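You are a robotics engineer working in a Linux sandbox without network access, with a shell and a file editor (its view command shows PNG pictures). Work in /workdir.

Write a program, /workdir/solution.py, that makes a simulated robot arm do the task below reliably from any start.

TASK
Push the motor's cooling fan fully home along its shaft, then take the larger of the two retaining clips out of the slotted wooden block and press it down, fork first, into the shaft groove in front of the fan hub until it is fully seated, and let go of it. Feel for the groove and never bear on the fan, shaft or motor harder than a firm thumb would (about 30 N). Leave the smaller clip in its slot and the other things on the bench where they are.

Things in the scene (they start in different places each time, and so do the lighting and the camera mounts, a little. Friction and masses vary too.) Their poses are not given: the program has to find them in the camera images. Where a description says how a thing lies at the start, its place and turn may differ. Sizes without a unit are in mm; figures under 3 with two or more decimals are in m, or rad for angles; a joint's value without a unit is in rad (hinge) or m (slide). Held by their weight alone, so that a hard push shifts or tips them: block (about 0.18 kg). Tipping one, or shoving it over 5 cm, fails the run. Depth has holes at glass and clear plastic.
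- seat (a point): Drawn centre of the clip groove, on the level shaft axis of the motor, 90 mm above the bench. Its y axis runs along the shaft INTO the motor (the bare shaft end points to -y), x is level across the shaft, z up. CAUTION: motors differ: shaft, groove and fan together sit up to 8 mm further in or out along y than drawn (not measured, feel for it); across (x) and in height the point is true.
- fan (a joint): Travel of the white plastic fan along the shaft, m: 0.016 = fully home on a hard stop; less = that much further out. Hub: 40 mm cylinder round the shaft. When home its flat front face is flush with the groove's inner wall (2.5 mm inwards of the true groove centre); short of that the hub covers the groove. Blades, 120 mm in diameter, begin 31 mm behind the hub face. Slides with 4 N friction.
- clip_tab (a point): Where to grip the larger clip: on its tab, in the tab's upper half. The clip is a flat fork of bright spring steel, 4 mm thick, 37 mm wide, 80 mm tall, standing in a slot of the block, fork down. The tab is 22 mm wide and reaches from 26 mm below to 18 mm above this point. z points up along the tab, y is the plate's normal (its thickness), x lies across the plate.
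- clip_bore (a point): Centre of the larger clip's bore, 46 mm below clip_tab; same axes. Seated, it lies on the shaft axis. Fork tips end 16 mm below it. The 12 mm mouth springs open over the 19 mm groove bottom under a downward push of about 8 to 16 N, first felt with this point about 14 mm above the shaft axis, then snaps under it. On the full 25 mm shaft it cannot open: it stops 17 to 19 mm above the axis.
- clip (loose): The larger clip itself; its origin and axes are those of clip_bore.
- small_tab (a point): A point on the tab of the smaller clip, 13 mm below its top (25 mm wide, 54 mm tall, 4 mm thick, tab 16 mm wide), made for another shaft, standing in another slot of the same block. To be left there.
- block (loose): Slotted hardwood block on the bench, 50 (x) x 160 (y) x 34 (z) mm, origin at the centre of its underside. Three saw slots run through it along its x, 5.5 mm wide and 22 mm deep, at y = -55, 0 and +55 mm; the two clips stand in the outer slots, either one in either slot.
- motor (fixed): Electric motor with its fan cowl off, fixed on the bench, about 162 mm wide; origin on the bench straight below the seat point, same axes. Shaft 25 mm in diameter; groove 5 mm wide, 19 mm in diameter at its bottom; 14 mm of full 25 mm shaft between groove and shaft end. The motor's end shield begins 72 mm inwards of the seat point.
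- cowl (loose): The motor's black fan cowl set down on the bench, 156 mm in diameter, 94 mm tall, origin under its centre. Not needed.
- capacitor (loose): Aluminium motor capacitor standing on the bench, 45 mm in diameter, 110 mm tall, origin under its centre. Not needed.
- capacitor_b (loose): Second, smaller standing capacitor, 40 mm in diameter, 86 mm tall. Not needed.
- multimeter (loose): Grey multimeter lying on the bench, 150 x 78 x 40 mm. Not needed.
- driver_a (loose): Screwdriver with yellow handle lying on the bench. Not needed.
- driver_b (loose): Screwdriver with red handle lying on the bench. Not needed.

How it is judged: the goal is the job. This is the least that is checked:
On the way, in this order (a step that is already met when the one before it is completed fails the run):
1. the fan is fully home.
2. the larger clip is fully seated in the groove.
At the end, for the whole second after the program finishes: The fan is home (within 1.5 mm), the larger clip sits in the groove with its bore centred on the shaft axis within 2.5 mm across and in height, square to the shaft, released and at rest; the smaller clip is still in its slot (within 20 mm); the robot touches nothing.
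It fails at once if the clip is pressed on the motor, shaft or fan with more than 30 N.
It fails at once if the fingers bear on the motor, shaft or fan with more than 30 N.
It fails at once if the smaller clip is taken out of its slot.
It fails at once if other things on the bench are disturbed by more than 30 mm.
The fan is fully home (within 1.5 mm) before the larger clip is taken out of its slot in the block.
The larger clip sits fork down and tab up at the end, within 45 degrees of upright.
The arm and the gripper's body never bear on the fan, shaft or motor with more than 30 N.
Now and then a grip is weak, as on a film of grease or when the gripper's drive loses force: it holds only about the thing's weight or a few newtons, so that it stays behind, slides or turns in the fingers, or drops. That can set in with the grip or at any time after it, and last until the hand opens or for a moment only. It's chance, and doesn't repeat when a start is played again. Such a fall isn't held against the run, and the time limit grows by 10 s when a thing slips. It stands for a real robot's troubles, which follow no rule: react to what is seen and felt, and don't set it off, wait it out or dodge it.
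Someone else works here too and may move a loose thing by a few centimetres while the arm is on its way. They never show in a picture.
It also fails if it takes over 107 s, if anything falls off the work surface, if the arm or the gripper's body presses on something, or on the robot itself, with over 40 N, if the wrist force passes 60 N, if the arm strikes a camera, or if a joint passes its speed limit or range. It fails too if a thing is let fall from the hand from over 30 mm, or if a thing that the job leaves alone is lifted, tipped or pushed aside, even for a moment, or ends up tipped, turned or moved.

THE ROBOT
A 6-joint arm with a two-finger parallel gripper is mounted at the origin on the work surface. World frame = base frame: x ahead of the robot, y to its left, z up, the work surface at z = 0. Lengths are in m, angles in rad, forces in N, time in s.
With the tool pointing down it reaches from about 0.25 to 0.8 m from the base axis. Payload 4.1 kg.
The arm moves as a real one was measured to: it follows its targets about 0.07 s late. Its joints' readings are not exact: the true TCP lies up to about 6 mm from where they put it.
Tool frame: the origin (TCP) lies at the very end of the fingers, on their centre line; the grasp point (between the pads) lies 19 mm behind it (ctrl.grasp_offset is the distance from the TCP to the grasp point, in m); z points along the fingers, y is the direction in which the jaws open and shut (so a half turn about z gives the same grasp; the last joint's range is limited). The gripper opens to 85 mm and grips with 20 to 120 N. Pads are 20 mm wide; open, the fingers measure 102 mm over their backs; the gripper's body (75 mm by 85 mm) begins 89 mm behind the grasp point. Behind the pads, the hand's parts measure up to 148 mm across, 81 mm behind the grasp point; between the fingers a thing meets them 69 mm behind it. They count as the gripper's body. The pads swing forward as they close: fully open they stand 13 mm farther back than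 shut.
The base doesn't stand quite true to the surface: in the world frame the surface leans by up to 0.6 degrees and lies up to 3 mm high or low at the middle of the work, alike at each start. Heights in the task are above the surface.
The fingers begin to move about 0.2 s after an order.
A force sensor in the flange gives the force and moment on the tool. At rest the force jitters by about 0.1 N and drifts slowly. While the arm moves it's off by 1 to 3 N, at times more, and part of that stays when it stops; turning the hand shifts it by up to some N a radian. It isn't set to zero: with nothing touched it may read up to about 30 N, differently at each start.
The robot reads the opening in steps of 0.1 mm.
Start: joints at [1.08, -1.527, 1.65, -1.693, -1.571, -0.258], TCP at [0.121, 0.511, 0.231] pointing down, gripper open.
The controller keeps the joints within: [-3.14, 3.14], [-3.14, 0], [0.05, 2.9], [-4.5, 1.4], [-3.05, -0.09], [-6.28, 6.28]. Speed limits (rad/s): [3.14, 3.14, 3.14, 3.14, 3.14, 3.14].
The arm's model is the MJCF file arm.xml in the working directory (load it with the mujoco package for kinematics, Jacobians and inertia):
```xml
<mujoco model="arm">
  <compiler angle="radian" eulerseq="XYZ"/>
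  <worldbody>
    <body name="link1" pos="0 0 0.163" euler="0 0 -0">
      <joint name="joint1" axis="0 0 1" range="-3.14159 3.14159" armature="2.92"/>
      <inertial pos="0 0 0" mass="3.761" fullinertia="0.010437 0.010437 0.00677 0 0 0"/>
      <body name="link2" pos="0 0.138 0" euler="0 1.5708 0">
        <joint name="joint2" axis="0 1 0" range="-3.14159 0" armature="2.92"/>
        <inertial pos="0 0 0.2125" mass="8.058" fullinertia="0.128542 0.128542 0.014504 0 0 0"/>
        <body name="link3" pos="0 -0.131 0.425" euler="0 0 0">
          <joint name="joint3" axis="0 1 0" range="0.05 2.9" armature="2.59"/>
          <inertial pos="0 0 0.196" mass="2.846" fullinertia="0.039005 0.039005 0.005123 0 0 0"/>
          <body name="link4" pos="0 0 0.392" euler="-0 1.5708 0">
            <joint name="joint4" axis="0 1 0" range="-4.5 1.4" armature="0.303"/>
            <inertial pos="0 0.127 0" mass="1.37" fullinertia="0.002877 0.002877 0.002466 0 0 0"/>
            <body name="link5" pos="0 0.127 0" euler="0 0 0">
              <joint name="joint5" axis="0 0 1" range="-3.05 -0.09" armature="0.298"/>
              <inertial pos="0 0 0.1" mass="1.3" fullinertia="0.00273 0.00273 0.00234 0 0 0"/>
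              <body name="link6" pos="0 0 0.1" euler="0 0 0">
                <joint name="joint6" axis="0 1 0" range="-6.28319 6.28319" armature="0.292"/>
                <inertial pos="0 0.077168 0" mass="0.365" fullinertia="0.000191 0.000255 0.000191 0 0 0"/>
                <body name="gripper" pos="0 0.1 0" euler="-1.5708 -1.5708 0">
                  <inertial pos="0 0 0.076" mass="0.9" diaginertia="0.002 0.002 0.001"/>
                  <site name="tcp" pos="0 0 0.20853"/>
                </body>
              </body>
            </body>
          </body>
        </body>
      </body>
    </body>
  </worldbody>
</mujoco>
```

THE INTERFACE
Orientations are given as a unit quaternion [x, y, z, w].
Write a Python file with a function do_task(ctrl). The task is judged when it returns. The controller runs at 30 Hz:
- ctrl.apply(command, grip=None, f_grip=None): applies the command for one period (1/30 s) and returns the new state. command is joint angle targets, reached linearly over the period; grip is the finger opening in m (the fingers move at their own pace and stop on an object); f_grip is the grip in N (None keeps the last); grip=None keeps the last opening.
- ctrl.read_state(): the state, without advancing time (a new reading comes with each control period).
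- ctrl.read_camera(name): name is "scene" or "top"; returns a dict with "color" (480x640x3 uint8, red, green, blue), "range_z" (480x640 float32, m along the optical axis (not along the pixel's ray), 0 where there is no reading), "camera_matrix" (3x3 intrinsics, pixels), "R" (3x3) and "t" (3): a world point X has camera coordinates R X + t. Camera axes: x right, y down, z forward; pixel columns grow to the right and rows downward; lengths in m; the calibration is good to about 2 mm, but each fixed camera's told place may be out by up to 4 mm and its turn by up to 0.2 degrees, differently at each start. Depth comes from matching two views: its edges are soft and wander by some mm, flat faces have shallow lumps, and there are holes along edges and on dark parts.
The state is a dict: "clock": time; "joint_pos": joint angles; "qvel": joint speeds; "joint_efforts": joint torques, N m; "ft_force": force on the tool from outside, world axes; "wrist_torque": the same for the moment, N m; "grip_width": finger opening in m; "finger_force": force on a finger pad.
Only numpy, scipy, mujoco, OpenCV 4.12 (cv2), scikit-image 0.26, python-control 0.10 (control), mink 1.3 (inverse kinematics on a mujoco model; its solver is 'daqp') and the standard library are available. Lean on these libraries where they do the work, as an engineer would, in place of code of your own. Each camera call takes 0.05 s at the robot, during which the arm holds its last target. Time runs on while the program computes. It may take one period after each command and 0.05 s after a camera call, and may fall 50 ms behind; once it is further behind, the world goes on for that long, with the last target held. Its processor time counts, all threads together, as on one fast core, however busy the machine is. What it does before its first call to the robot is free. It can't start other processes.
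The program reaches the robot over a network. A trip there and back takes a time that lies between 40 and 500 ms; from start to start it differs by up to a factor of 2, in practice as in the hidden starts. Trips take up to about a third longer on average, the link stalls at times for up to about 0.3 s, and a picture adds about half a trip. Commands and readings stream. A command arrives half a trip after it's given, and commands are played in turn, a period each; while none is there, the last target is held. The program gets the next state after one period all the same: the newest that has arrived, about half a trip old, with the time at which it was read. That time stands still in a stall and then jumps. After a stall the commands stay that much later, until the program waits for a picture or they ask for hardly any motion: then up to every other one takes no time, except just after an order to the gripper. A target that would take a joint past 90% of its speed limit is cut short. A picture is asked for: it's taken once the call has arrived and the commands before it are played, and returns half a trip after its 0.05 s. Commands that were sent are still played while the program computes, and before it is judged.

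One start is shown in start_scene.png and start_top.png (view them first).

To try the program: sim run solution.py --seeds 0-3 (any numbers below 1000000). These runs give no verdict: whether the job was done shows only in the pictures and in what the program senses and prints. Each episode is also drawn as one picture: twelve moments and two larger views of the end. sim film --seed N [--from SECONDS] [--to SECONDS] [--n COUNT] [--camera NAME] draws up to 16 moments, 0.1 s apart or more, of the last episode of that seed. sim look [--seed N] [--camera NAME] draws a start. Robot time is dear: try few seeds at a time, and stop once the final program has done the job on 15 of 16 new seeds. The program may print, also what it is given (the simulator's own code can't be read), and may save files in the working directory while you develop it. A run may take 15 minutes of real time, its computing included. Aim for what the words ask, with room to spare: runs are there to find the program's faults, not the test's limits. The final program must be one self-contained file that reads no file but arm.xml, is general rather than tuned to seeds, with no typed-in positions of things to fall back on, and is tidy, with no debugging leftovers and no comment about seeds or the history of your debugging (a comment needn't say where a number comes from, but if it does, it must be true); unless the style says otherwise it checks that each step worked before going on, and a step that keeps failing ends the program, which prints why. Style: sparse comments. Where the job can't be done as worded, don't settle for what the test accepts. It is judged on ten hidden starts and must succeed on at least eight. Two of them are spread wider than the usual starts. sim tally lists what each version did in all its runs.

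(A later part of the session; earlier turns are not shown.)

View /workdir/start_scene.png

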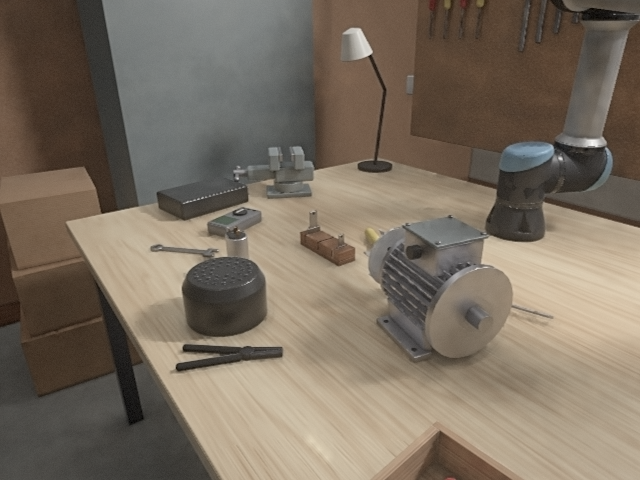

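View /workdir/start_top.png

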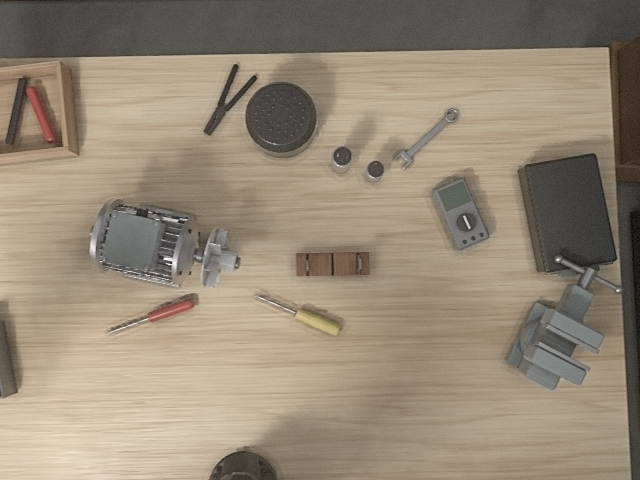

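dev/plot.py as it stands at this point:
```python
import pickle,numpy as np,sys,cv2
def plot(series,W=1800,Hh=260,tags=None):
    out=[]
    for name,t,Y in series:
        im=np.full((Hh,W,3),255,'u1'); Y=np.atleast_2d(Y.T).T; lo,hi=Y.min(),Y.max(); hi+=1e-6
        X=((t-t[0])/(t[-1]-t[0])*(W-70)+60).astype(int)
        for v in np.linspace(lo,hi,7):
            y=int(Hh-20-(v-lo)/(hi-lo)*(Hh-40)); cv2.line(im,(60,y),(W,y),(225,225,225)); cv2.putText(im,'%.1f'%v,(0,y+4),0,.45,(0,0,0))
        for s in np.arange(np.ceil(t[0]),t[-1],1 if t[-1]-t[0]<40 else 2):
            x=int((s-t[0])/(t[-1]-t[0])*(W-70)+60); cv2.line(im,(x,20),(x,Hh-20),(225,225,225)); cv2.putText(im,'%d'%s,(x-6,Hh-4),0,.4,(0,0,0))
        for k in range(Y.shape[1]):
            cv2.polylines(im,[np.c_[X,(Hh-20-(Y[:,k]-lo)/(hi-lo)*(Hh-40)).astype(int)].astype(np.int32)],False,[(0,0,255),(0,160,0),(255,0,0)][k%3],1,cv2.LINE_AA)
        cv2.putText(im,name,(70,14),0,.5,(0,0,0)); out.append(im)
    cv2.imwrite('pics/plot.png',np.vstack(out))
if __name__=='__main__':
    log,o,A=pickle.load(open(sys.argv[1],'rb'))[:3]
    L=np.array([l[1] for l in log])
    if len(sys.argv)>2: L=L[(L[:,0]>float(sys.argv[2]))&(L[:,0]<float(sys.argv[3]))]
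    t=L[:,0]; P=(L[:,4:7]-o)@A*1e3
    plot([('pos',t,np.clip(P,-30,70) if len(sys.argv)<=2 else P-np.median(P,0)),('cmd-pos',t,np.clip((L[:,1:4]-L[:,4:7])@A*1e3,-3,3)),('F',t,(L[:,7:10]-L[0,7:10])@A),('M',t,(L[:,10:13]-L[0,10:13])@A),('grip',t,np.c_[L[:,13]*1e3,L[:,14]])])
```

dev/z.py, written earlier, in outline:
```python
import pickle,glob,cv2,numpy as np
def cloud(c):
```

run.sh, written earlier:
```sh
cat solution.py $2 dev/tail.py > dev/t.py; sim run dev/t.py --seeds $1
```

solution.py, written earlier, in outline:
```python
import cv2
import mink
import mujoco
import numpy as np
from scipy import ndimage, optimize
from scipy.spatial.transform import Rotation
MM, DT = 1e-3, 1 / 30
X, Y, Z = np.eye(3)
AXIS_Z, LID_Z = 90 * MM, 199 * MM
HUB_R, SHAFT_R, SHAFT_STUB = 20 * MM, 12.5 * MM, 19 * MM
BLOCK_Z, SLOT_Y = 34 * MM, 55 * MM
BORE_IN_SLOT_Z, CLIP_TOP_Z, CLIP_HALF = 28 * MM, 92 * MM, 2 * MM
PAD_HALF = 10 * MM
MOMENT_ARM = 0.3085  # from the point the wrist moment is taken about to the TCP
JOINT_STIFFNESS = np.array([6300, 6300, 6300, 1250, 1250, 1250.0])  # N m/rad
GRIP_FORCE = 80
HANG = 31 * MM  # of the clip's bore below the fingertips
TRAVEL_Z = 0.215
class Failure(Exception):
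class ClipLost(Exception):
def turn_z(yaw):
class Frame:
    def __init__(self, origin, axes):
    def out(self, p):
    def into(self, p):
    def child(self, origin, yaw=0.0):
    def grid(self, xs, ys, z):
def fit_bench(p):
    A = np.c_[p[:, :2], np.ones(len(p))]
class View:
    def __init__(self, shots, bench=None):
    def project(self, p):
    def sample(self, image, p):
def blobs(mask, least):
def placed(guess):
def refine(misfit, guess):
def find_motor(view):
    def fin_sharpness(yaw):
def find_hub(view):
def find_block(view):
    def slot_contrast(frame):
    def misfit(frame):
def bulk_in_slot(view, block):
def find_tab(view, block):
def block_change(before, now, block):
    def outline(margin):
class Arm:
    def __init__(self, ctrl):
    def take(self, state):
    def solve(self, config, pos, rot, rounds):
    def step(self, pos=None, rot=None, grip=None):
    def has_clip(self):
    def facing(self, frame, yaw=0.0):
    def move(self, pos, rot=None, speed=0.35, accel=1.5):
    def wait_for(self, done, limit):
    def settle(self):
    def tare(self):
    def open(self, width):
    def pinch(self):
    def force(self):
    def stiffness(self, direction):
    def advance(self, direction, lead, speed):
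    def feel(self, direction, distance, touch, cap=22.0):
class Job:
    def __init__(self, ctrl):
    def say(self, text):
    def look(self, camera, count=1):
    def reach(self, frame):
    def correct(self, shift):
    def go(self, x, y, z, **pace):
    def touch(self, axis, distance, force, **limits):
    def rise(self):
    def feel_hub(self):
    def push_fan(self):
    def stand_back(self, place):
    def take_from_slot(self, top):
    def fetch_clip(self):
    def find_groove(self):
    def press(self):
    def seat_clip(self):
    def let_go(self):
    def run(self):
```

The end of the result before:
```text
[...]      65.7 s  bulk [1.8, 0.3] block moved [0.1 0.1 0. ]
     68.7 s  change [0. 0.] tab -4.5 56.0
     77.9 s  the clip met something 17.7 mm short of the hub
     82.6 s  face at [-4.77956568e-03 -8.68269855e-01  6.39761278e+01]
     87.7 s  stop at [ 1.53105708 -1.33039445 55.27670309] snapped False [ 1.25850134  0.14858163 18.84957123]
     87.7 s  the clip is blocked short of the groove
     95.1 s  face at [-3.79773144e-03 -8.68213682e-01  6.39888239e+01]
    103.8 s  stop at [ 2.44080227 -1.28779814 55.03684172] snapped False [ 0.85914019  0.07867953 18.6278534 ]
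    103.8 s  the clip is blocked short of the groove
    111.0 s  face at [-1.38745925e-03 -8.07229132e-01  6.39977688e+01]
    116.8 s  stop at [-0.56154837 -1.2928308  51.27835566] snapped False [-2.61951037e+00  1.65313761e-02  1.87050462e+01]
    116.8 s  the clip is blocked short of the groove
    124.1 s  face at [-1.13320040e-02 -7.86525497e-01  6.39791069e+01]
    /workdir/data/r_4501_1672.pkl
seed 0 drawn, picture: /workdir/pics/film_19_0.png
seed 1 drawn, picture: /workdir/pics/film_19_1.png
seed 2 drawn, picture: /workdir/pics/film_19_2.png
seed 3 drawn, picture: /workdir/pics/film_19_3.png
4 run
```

```bash
cd /workdir; python dev/plot.py data/r_4501_1672.pkl 25 57; cat > dev/pics.py <<'E'
import pickle,numpy as np,cv2,sys
sys.path.insert(0,'dev')
from z import cloud,col
log,o,A,pics=pickle.load(open(sys.argv[1],'rb'))
print([(i,n,round(t,1)) for i,(n,t,p) in enumerate(pics)])
def crop(c,p,r=45,s=4):
    x=c['camera_matrix']@(c['R']@p+c['t']);u,v=(x[:2]/x[2]).astype(int);sl=np.s_[max(v-r,0):max(v-r,0)+2*r,u-r:u+r]
    return np.vstack([cv2.resize(i,None,fx=s,fy=s,interpolation=cv2.INTER_CUBIC) for i in (c['color'][sl][:,:,::-1],col(cloud(c)[...,2][sl],0,.12))])
p=o if sys.argv[2]=='hub' else np.array(eval(sys.argv[2]))
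cv2.imwrite('pics/z.png',np.hstack([crop(pics[int(i)][2],p) for i in sys.argv[3:]]))
E
python dev/pics.py data/r_4501_1672.pkl "[.539,-.193,.03]" 2 7 9 12 14; sim film --seed 3 --from 48 --to 57 --n 12
```

View /workdir/pics/plot.png

View /workdir/pics/z.png

```text
[(0, 'top', 0.3), (1, 'top', 0.8), (2, 'top', 22.2), (3, 'top', 22.6), (4, 'scene', 23.1), (5, 'top', 25.9), (6, 'scene', 26.4), (7, 'top', 31.9), (8, 'top', 32.4), (9, 'scene', 33.0), (10, 'top', 35.1), (11, 'scene', 35.6), (12, 'top', 57.9), (13, 'top', 58.3), (14, 'scene', 58.8), (15, 'top', 60.9), (16, 'scene', 61.4), (17, 'top', 66.1), (18, 'top', 66.6), (19, 'scene', 67.1), (20, 'top', 69.4), (21, 'scene', 69.8)]
picture: /workdir/pics/part_0_3.png
```

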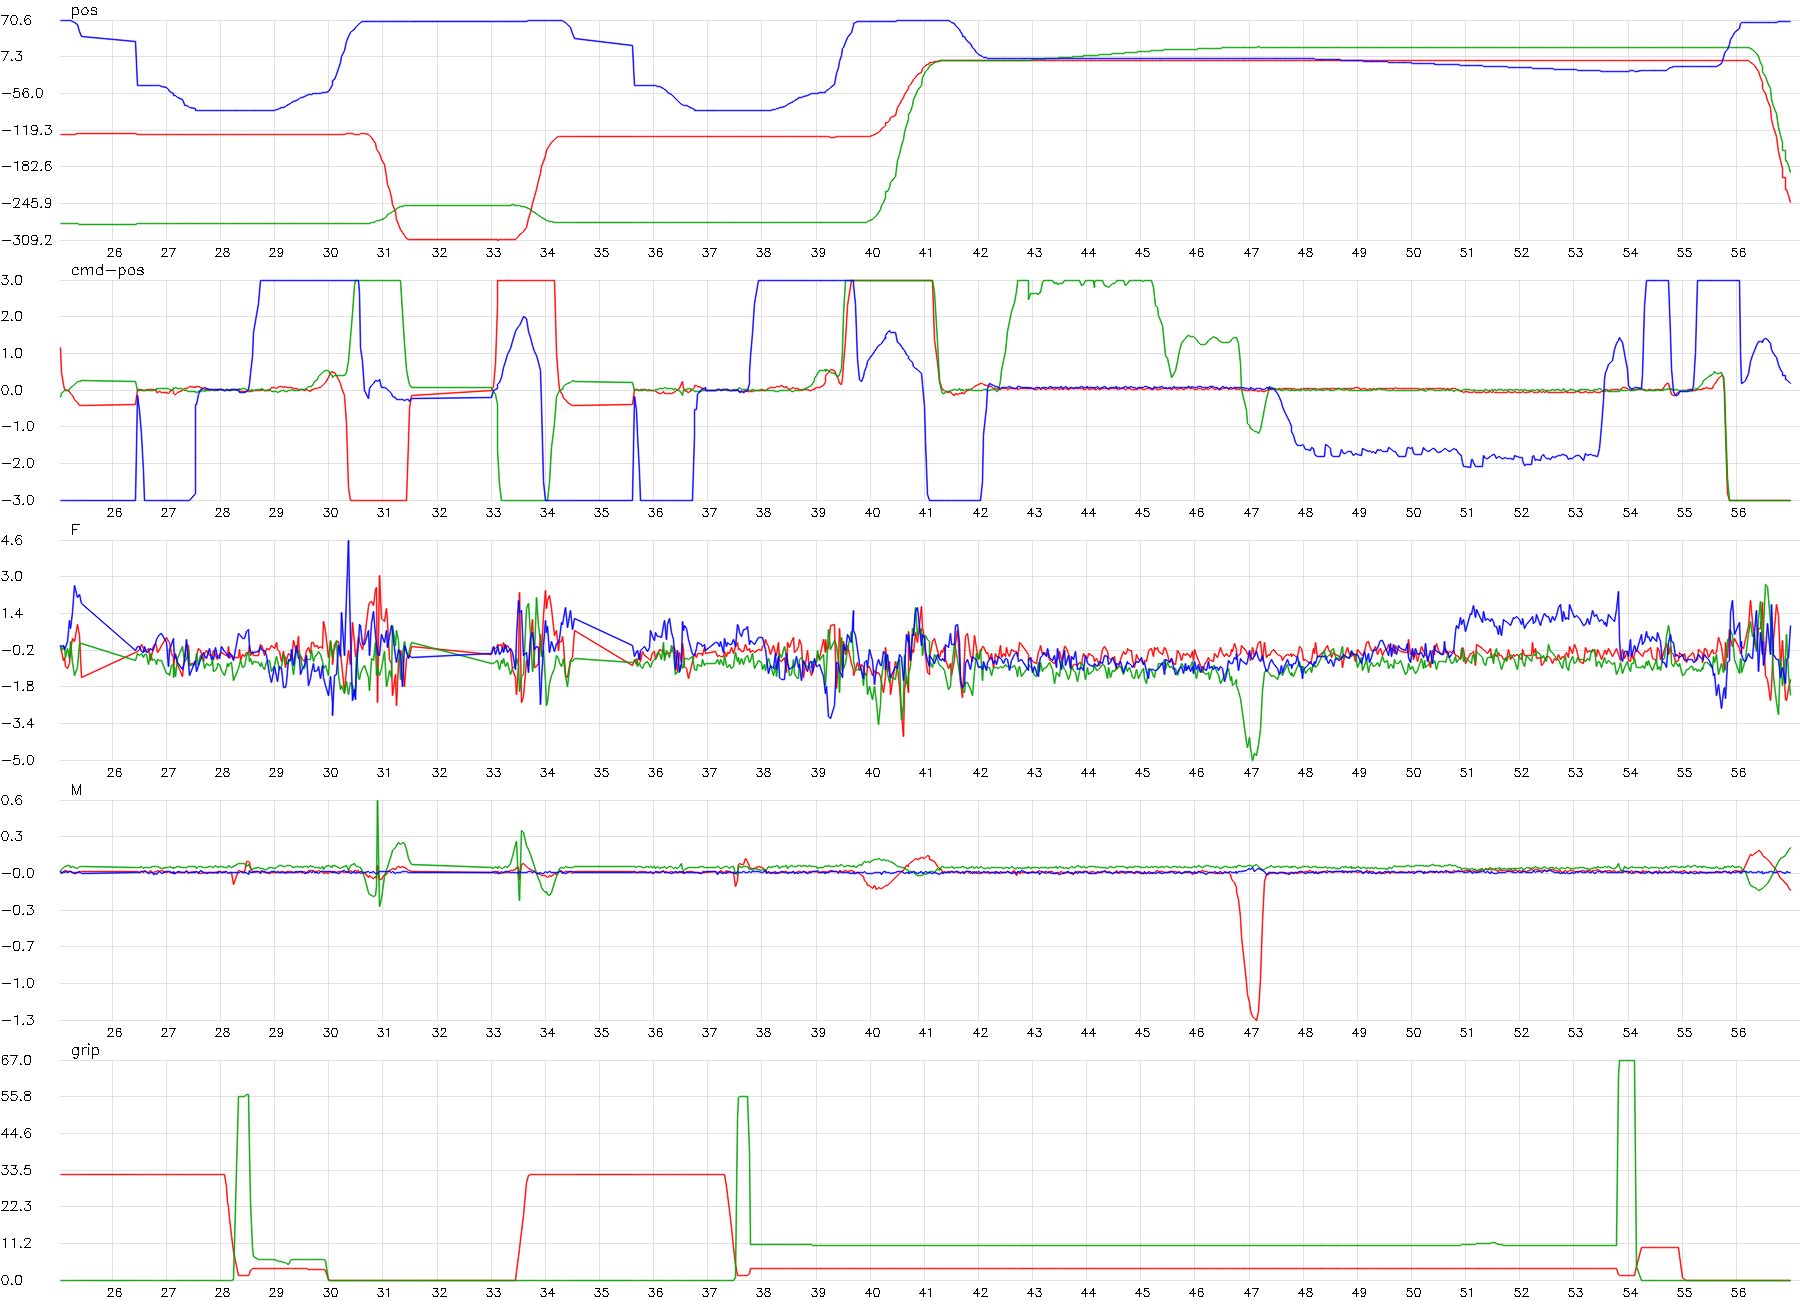

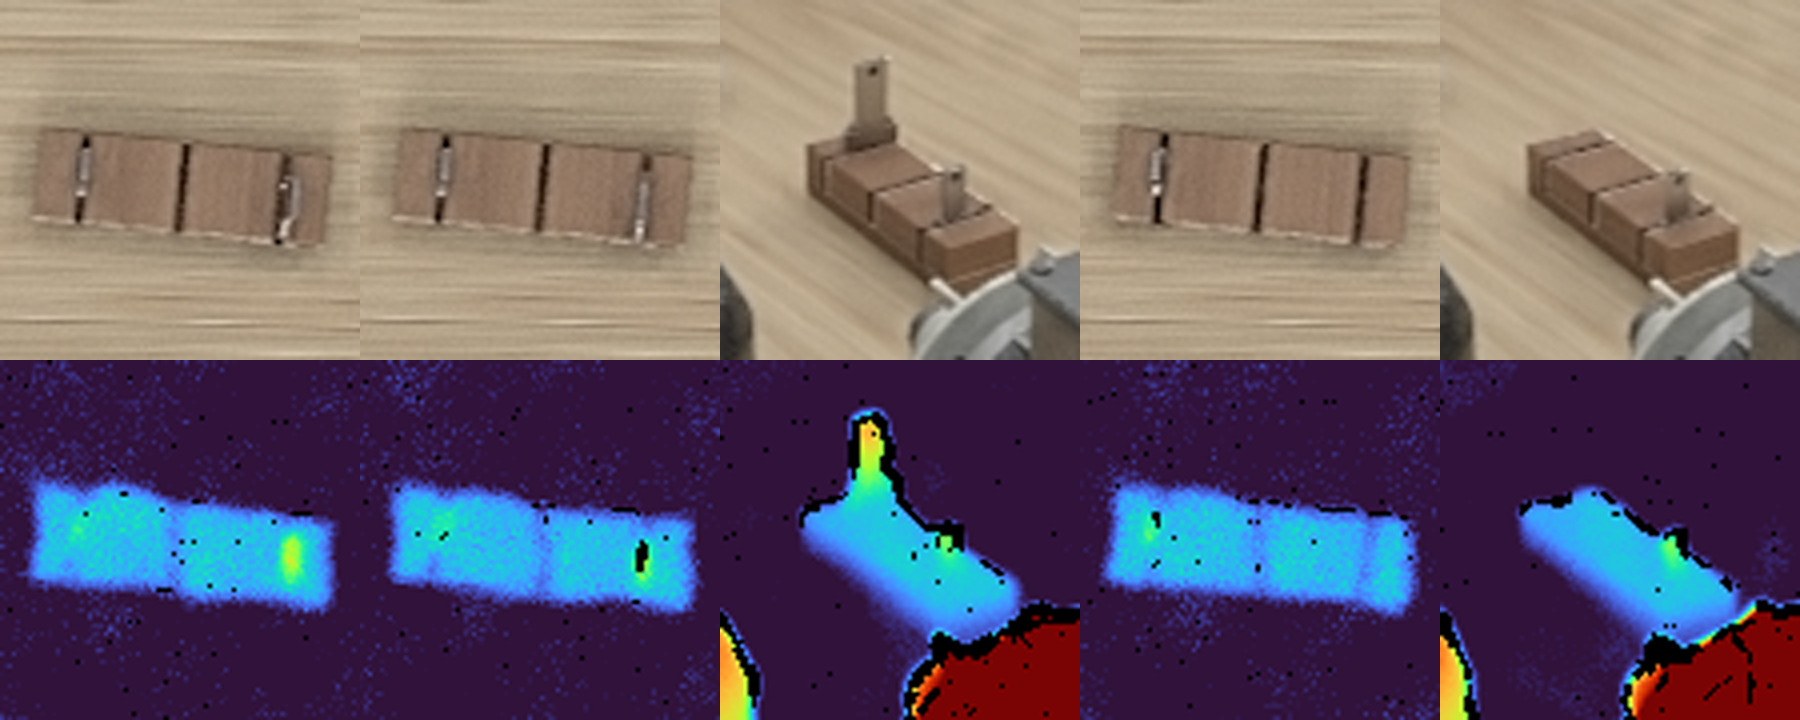

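```bash
cd /workdir; sim film --seed 3 --from 53.6 --to 55.4 --n 4 --camera scene;  python - <<'E'
import pickle,numpy as np,cv2
log,o,A,pics=pickle.load(open('data/r_4501_1672.pkl','rb'))
cv2.imwrite('pics/z.png',cv2.resize(np.hstack([pics[12][2]['color'][40:300,100:420,::-1],pics[14][2]['color'][180:440,180:500,::-1]]),None,fx=3,fy=3,interpolation=cv2.INTER_CUBIC))
L=np.array([l[1] for l in log]);np.set_printoptions(precision=2,suppress=True,linewidth=200)
for a,b in ((28.2,28.8),(29.7,30.1),(37.4,37.9),(53.6,55.2)):
  k=(L[:,0]>a)&(L[:,0]<b);print(np.c_[L[k,0],(L[k,4:7]-o)@A*1e3,L[k,13]*1e3,L[k,14]])
E
```

View /workdir/pics/z.png

```text
picture: /workdir/pics/part_1_3.png
[[  28.23 -126.56 -306.33  -31.01    8.56    0.1 ]
 [  28.32 -126.54 -306.32  -31.01    1.39   55.93]
 [  28.35 -126.51 -306.38  -30.92    1.39   55.93]
 [  28.37 -126.51 -306.33  -30.93    1.39   55.93]
 [  28.4  -126.52 -306.35  -30.94    1.39   55.93]
 [  28.43 -126.52 -306.36  -30.93    1.39   55.93]
 [  28.48 -126.52 -306.34  -30.94    1.39   56.33]
 [  28.51 -126.51 -306.31  -30.95    1.39   56.33]
 [  28.54 -126.52 -306.32  -30.94    2.03   38.67]
 [  28.55 -126.51 -306.31  -30.93    2.89   23.79]
 [  28.58 -126.5  -306.32  -30.94    3.53    9.96]
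 [  28.62 -126.53 -306.3   -30.97    3.64    7.25]
 [  28.7  -126.53 -306.33  -30.96    3.64    6.35]
 [  28.73 -126.54 -306.34  -30.97    3.64    6.35]
 [  28.75 -126.53 -306.35  -30.96    3.64    6.35]
 [  28.75 -126.56 -306.33  -31.01    3.64    6.35]
 [  28.77 -126.56 -306.33  -31.01    3.64    6.35]]
[[  29.71 -126.54 -306.32   -2.51    3.32    6.2 ]
 [  29.74 -126.55 -306.32   -1.99    3.32    6.2 ]
 [  29.78 -126.54 -306.31   -1.56    3.32    6.2 ]
 [  29.82 -126.55 -306.33   -1.23    3.32    6.2 ]
 [  29.85 -126.55 -306.3    -1.08    3.32    6.2 ]
 [  29.88 -126.59 -306.3    -0.92    3.21    6.2 ]
 [  29.91 -126.61 -306.26   -0.66    3.21    6.19]
 [  29.94 -126.67 -306.23   -0.04    3.      5.98]
 [  30.   -126.78 -306.16    1.44    0.11    0.  ]
 [  30.03 -126.93 -306.07    7.29    0.      0.  ]
 [  30.07 -126.94 -306.02   12.79    0.      0.  ]
 [  30.07 -126.91 -305.95   19.83    0.      0.  ]]
[[  37.43 -131.07 -304.48  -30.99   16.05    0.  ]
 [  37.48 -131.08 -304.5   -31.      9.84    0.  ]
 [  37.51 -131.08 -304.48  -30.99    4.81    0.66]
 [  37.54 -131.08 -304.48  -31.      1.5    48.71]
 [  37.56 -131.06 -304.53  -30.99    1.39   55.65]
 [  37.59 -131.05 -304.56  -30.94    1.39   55.73]
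 [  37.62 -131.05 -304.49  -30.96    1.39   55.73]
 [  37.66 -131.04 -304.5   -30.93    1.39   55.73]
 [  37.7  -131.06 -304.49  -30.96    1.39   55.99]
 [  37.73 -131.04 -304.49  -30.92    1.39   55.99]
 [  37.77 -131.04 -304.48  -30.93    2.03   38.74]
 [  37.77 -131.04 -304.47  -30.94    2.03   38.74]
 [  37.79 -131.04 -304.47  -30.94    3.42   10.86]
 [  37.83 -131.03 -304.51  -30.94    3.42   10.86]
 [  37.86 -131.06 -304.47  -30.97    3.42   10.86]]
[[53.61  0.11 -2.23 36.42  3.64 10.63]
 [53.64  0.13 -2.19 36.26  3.64 10.63]
 [53.72  0.11 -2.2  36.14  3.64 10.63]
 [53.75  0.12 -2.19 35.85  3.64 10.63]
 [53.78  0.1  -2.2  35.68  3.64 10.63]
 [53.82  0.12 -2.19 35.59  1.6  61.91]
 [53.85  0.14 -2.21 35.53  1.5  66.96]
 [53.87  0.12 -2.24 35.59  1.5  66.95]
 [53.9   0.05 -2.23 35.66  1.5  66.92]
 [53.93  0.05 -2.22 35.96  1.5  66.92]
 [53.98  0.07 -2.24 36.38  1.5  66.92]
 [54.02  0.12 -2.24 36.82  1.5  66.92]
 [54.05  0.13 -2.23 36.9   1.5  66.92]
 [54.07  0.15 -2.23 36.95  1.5  66.92]
 [54.07  0.11 -2.24 36.92  1.5  66.92]
 [54.09  0.11 -2.24 36.92  1.5  66.92]
 [54.12  0.11 -2.24 36.88  1.5  66.92]
 [54.16  0.11 -2.26 36.89  3.96  4.06]
 [54.24  0.1  -2.24 36.9   9.95  0.  ]
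 [54.27  0.11 -2.26 36.93  9.95  0.  ]
 [54.3   0.1  -2.24 36.91  9.95  0.  ]
 [54.33  0.13 -2.24 36.95  9.95  0.  ]
 [54.37  0.12 -2.24 36.95  9.95  0.  ]
 [54.38  0.12 -2.24 36.93  9.95  0.  ]
 [54.42  0.12 -2.24 36.95  9.95  0.  ]
 [54.45  0.13 -2.24 36.94  9.95  0.  ]
 [54.52  0.12 -2.23 36.92  9.95  0.  ]
 [54.55  0.12 -2.25 36.95  9.95  0.  ]
 [54.58  0.12 -2.22 36.96  9.95  0.  ]
 [54.61  0.13 -2.24 36.96  9.95  0.  ]
 [54.64  0.1  -2.22 36.98  9.95  0.  ]
 [54.67  0.03 -2.26 37.26  9.95  0.  ]
 [54.72 -0.05 -2.26 38.29  9.95  0.  ]
 [54.75 -0.05 -2.28 40.55  9.95  0.  ]
 [54.77  0.13 -2.23 42.48  9.95  0.  ]
 [54.81  0.26 -2.28 43.42  9.95  0.  ]
 [54.84  0.28 -2.24 44.04  9.95  0.  ]
 [54.88  0.27 -2.25 44.16  9.95  0.  ]
 [54.89  0.21 -2.26 44.15  9.95  0.  ]
 [54.92  0.19 -2.23 44.11  9.95  0.  ]
 [54.96  0.16 -2.24 44.05  7.6   0.  ]
 [55.01  0.15 -2.24 44.05  0.86  0.  ]
 [55.04  0.12 -2.23 44.04  0.11  0.  ]
 [55.08  0.13 -2.23 44.03  0.    0.  ]
 [55.12  0.12 -2.23 44.03  0.    0.  ]
 [55.15  0.12 -2.21 43.99  0.    0.  ]
 [55.18  0.13 -2.22 44.02  0.    0.  ]]
```

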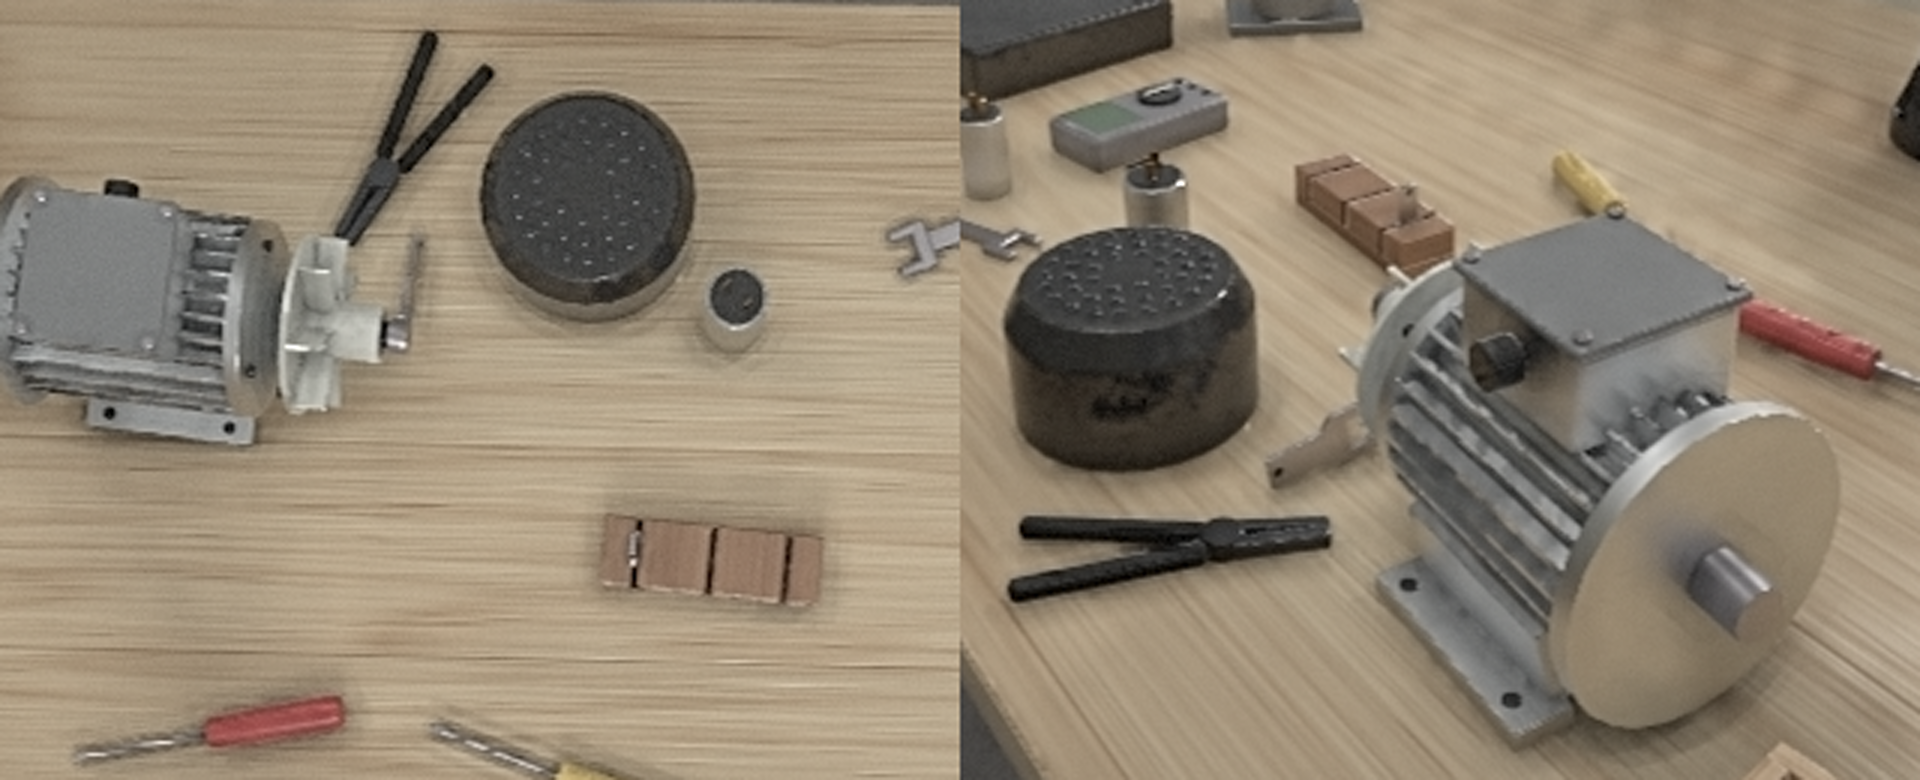

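```bash
cd /workdir; python dev/plot.py data/r_4230_1629.pkl 41 61.7
```

View /workdir/pics/plot.png

View /workdir/pics/film_19_1.png

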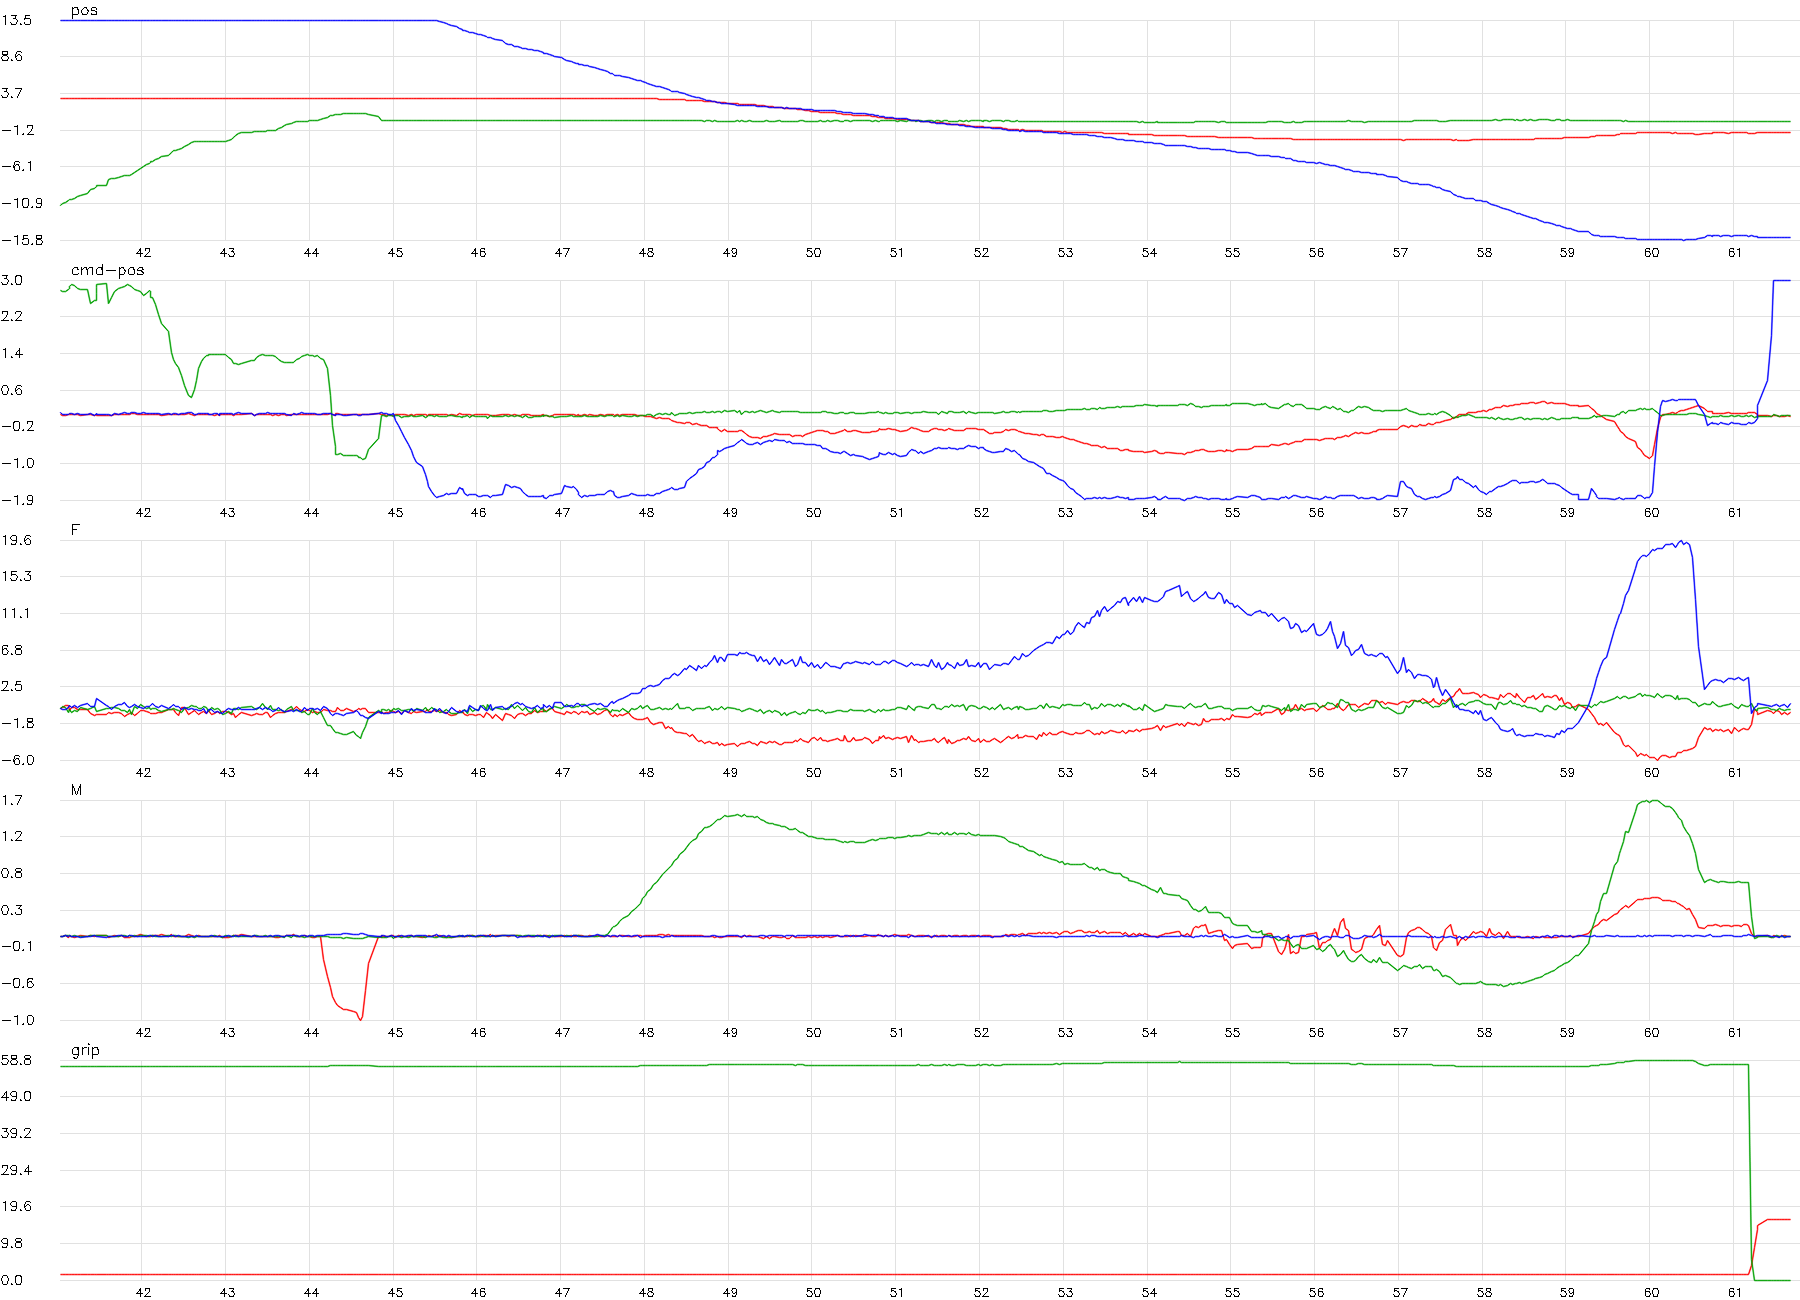

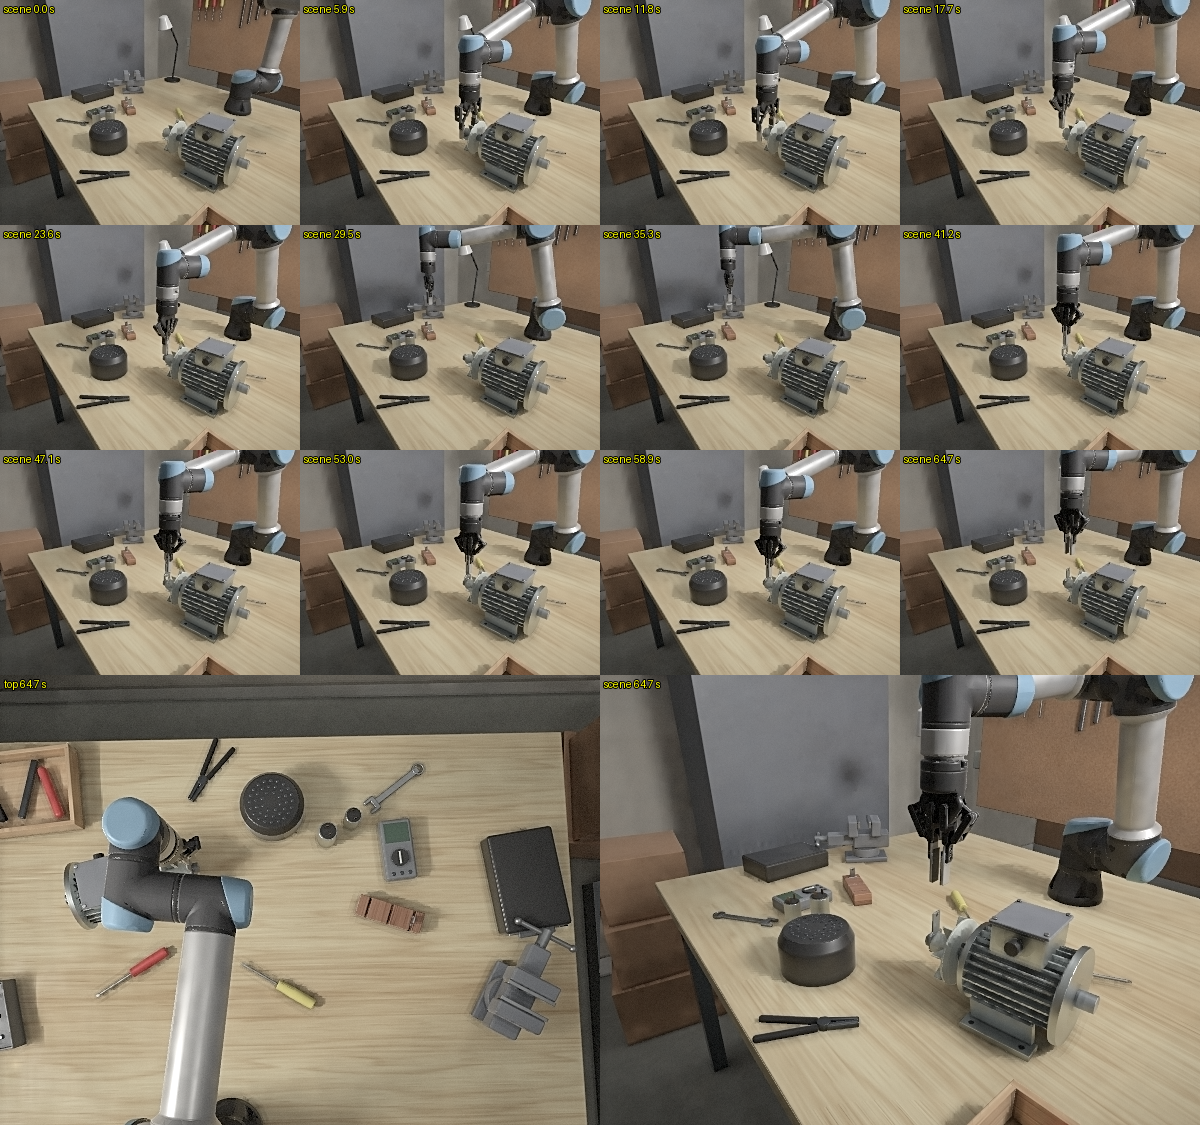

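```bash
cd /workdir; cat > dev/p2.py <<'E'
import pickle,glob,sys
sys.path.insert(0,'.')
from solution import *
def tall(view,block):
    p=np.array([block.grid(np.arange(-12,13,2)*MM,np.array([SLOT_Y]),z)[0] for z in np.arange(74,89,2)*MM])
    h=view.sample(view.height,p)
    return round(float(np.mean(~(h<0.02))),2), round(float(np.mean(h>.1)),2)
for f in sorted(glob.glob('data/g*')):
    d=pickle.load(open(f,'rb')); o=[]
    for sl in (d['top'][:2],d['top'][2:]):
        v=View(sl);b=find_block(v);ends=[b,b.child([0,0,0],np.pi)]
        o.append([round(float(bulk_in_slot(v,e)),1) for e in ends])
    s=View(d['scene'][:1]); h=find_hub(v)
    print(o,[tall(s,e) for e in ends],[np.round(np.array(find_tab(v,e))*1e3,1) for e in ends], np.round(h.origin*1e3,1))
E
python dev/p2.py
cat > dev/x1.py <<'E'

def _seat(self):
    arm=self.arm; self.rise(); self.find_groove()
    axes=self.hub.axes; down=-axes@Z; arm.tare(); lead=14/arm.stiffness(down)
    for n in (3,4,6):
        while True:
            force,z=arm.force()@axes,self.hub.into(arm.at)[2]
            if z-self.hang<14.6*MM: break
            give=np.clip(force*[.5,.08,0],-2.5,2.5)*MM*DT
            arm.step(arm.pos+axes@give+arm.advance(down,lead,.002*np.clip(1.3-abs(force[0])/3,.15,1)))
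        arm.move(arm.at); arm.wait_for(lambda:False,.8); print(n,arm.force()@axes,self.hub.into(arm.at)/MM)
        arm.carrying=False; arm.step(grip=8*MM)
        for _ in range(n-1): arm.step()
        arm.step(grip=0.); w=[]
        for _ in range(30): arm.step(); w.append((round(arm.state['clock'],2),round(arm.state['grip_width']*1e3,1)))
        print([x for x in w if x[1]>2],w[-1]); self.look('scene')
    print(self.press())
Job.seat_clip=_seat
E
sh dev/run.sh 1-1 dev/x1.py
```

```text
[[0.9, 8.1], [0.6, 6.6]] [(0.17, 0.0), (1.0, 0.0)] [array([ 0., 52.]), array([-1.5, 58.5])] [548.1  55.5  90. ]
[[6.7, 1.6], [5.2, 1.3]] [(0.84, 0.0), (0.0, 0.0)] [array([-0.5, 58.5]), array([ 5.5, 49. ])] [614.6  71.1  90. ]
[[1.0, 11.7], [1.4, 11.9]] [(0.67, 0.0), (1.0, 0.0)] [array([ 0., 58.]), array([ 3. , 57.5])] [ 473.5 -108.9   90. ]
[[1.4, 5.6], [1.0, 5.1]] [(0.0, 0.0), (0.88, 0.0)] [array([-5. , 52.5]), array([ 6., 58.])] [685.7  32.1  90. ]
[[1.7, 9.4], [2.3, 10.0]] [(0.0, 0.0), (1.0, 0.0)] [array([ 1.5, 53. ]), array([-3., 59.])] [497.8   0.6  90. ]
[[1.0, 10.2], [1.2, 10.2]] [(0.04, 0.0), (0.88, 0.0)] [array([ 0.5, 57. ]), array([-2. , 57.5])] [641.4  -6.8  90. ]
[[0.9, 9.7], [2.6, 9.4]] [(1.0, 0.0), (0.69, 0.0)] [array([-1.5, 55.5]), array([-2. , 58.5])] [451.2 -19.9  90. ]
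[[7.6, 1.0], [6.6, 1.3]] [(0.74, 0.0), (0.0, 0.0)] [array([-3.5, 58. ]), array([ 3., 50.])] [544.6 122.1  90. ]
[[0.8, 5.9], [1.8, 5.3]] [(0.0, 0.0), (0.98, 0.0)] [array([-5.5, 53.5]), array([ 0.5, 58.5])] [499.4  -3.6  90. ]
[[6.7, 1.0], [7.6, 1.3]] [(0.79, 0.0), (0.2, 0.0)] [array([-1.5, 58. ]), array([-3., 49.])] [636.9 -49.   90. ]
[[6.7, 0.7], [6.9, 0.8]] [(1.0, 0.0), (0.0, 0.0)] [array([-0.5, 57.5]), array([ 5., 51.])] [691.8  52.9  90. ]
[[0.6, 4.9], [0.5, 5.7]] [(1.0, 1.0), (1.0, 0.0)] [array([-2. , 52.5]), array([ 4., 58.])] [ 446.6 -113.6   90. ]
seed 1: ran (92.56 s, 0.07 s of it while the program computed)
  peaks (forces smoothed over 0.04 s; joint_speed as a share of its limit): {'wrist_N': 18.68, 'joint_speed': 0.57}
  printed:
     23.0 s  fan home after 13.5 mm; camera to arm [ 4.2 -3.3  5. ] mm
     25.9 s  bulk [5.6, 2.2] block moved [0. 0. 0.]
     29.5 s  change [0. 0.] tab -0.5 58.5
     44.2 s  face at [-2.93613924e-02 -1.59503252e+00  5.89560953e+01]
    3 [-1.67240075  0.08567353  1.02069272] [-4.01438903 -1.96064819 45.45823007]
    [(55.56, 6.2), (55.59, 7.8), (55.62, 7.5), (55.64, 5.6), (55.67, 2.4)] (56.08, 1.4)
    4 [-0.14386547 -0.08364437  0.88720009] [-3.85633569 -2.03112999 45.62528391]
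    [(58.57, 5.0), (58.6, 7.7), (58.63, 7.9), (58.67, 8.0), (58.71, 3.3), (58.98, 2.9), (59.01, 3.4), (59.04, 3.4), (59.08, 3.4), (59.11, 3.4)] (59.11, 3.4)
    6 [0.0628829  0.05044134 0.23394004] [-3.85561801 -2.02397894 45.57028598]
    [(61.16, 3.5), (61.18, 3.5), (61.22, 3.5), (61.25, 3.5), (61.28, 3.5), (61.29, 3.5), (61.29, 3.5), (61.29, 3.5), (61.41, 3.5), (61.45, 3.5), (61.48, 3.5), (61.52, 5.9), (61.55, 7.8), (61.58, 7.9), (61.61, 8.0), (61.64, 8.0), (61.67, 8.0), (61.71, 6.6)] (62.12, 1.4)
    (np.True_, False)
     90.9 s  the clip is seated and let go
    /workdir/data/r_4230_1629.pkl
seed 1 drawn, picture: /workdir/pics/film_20_1.png
1 run
```

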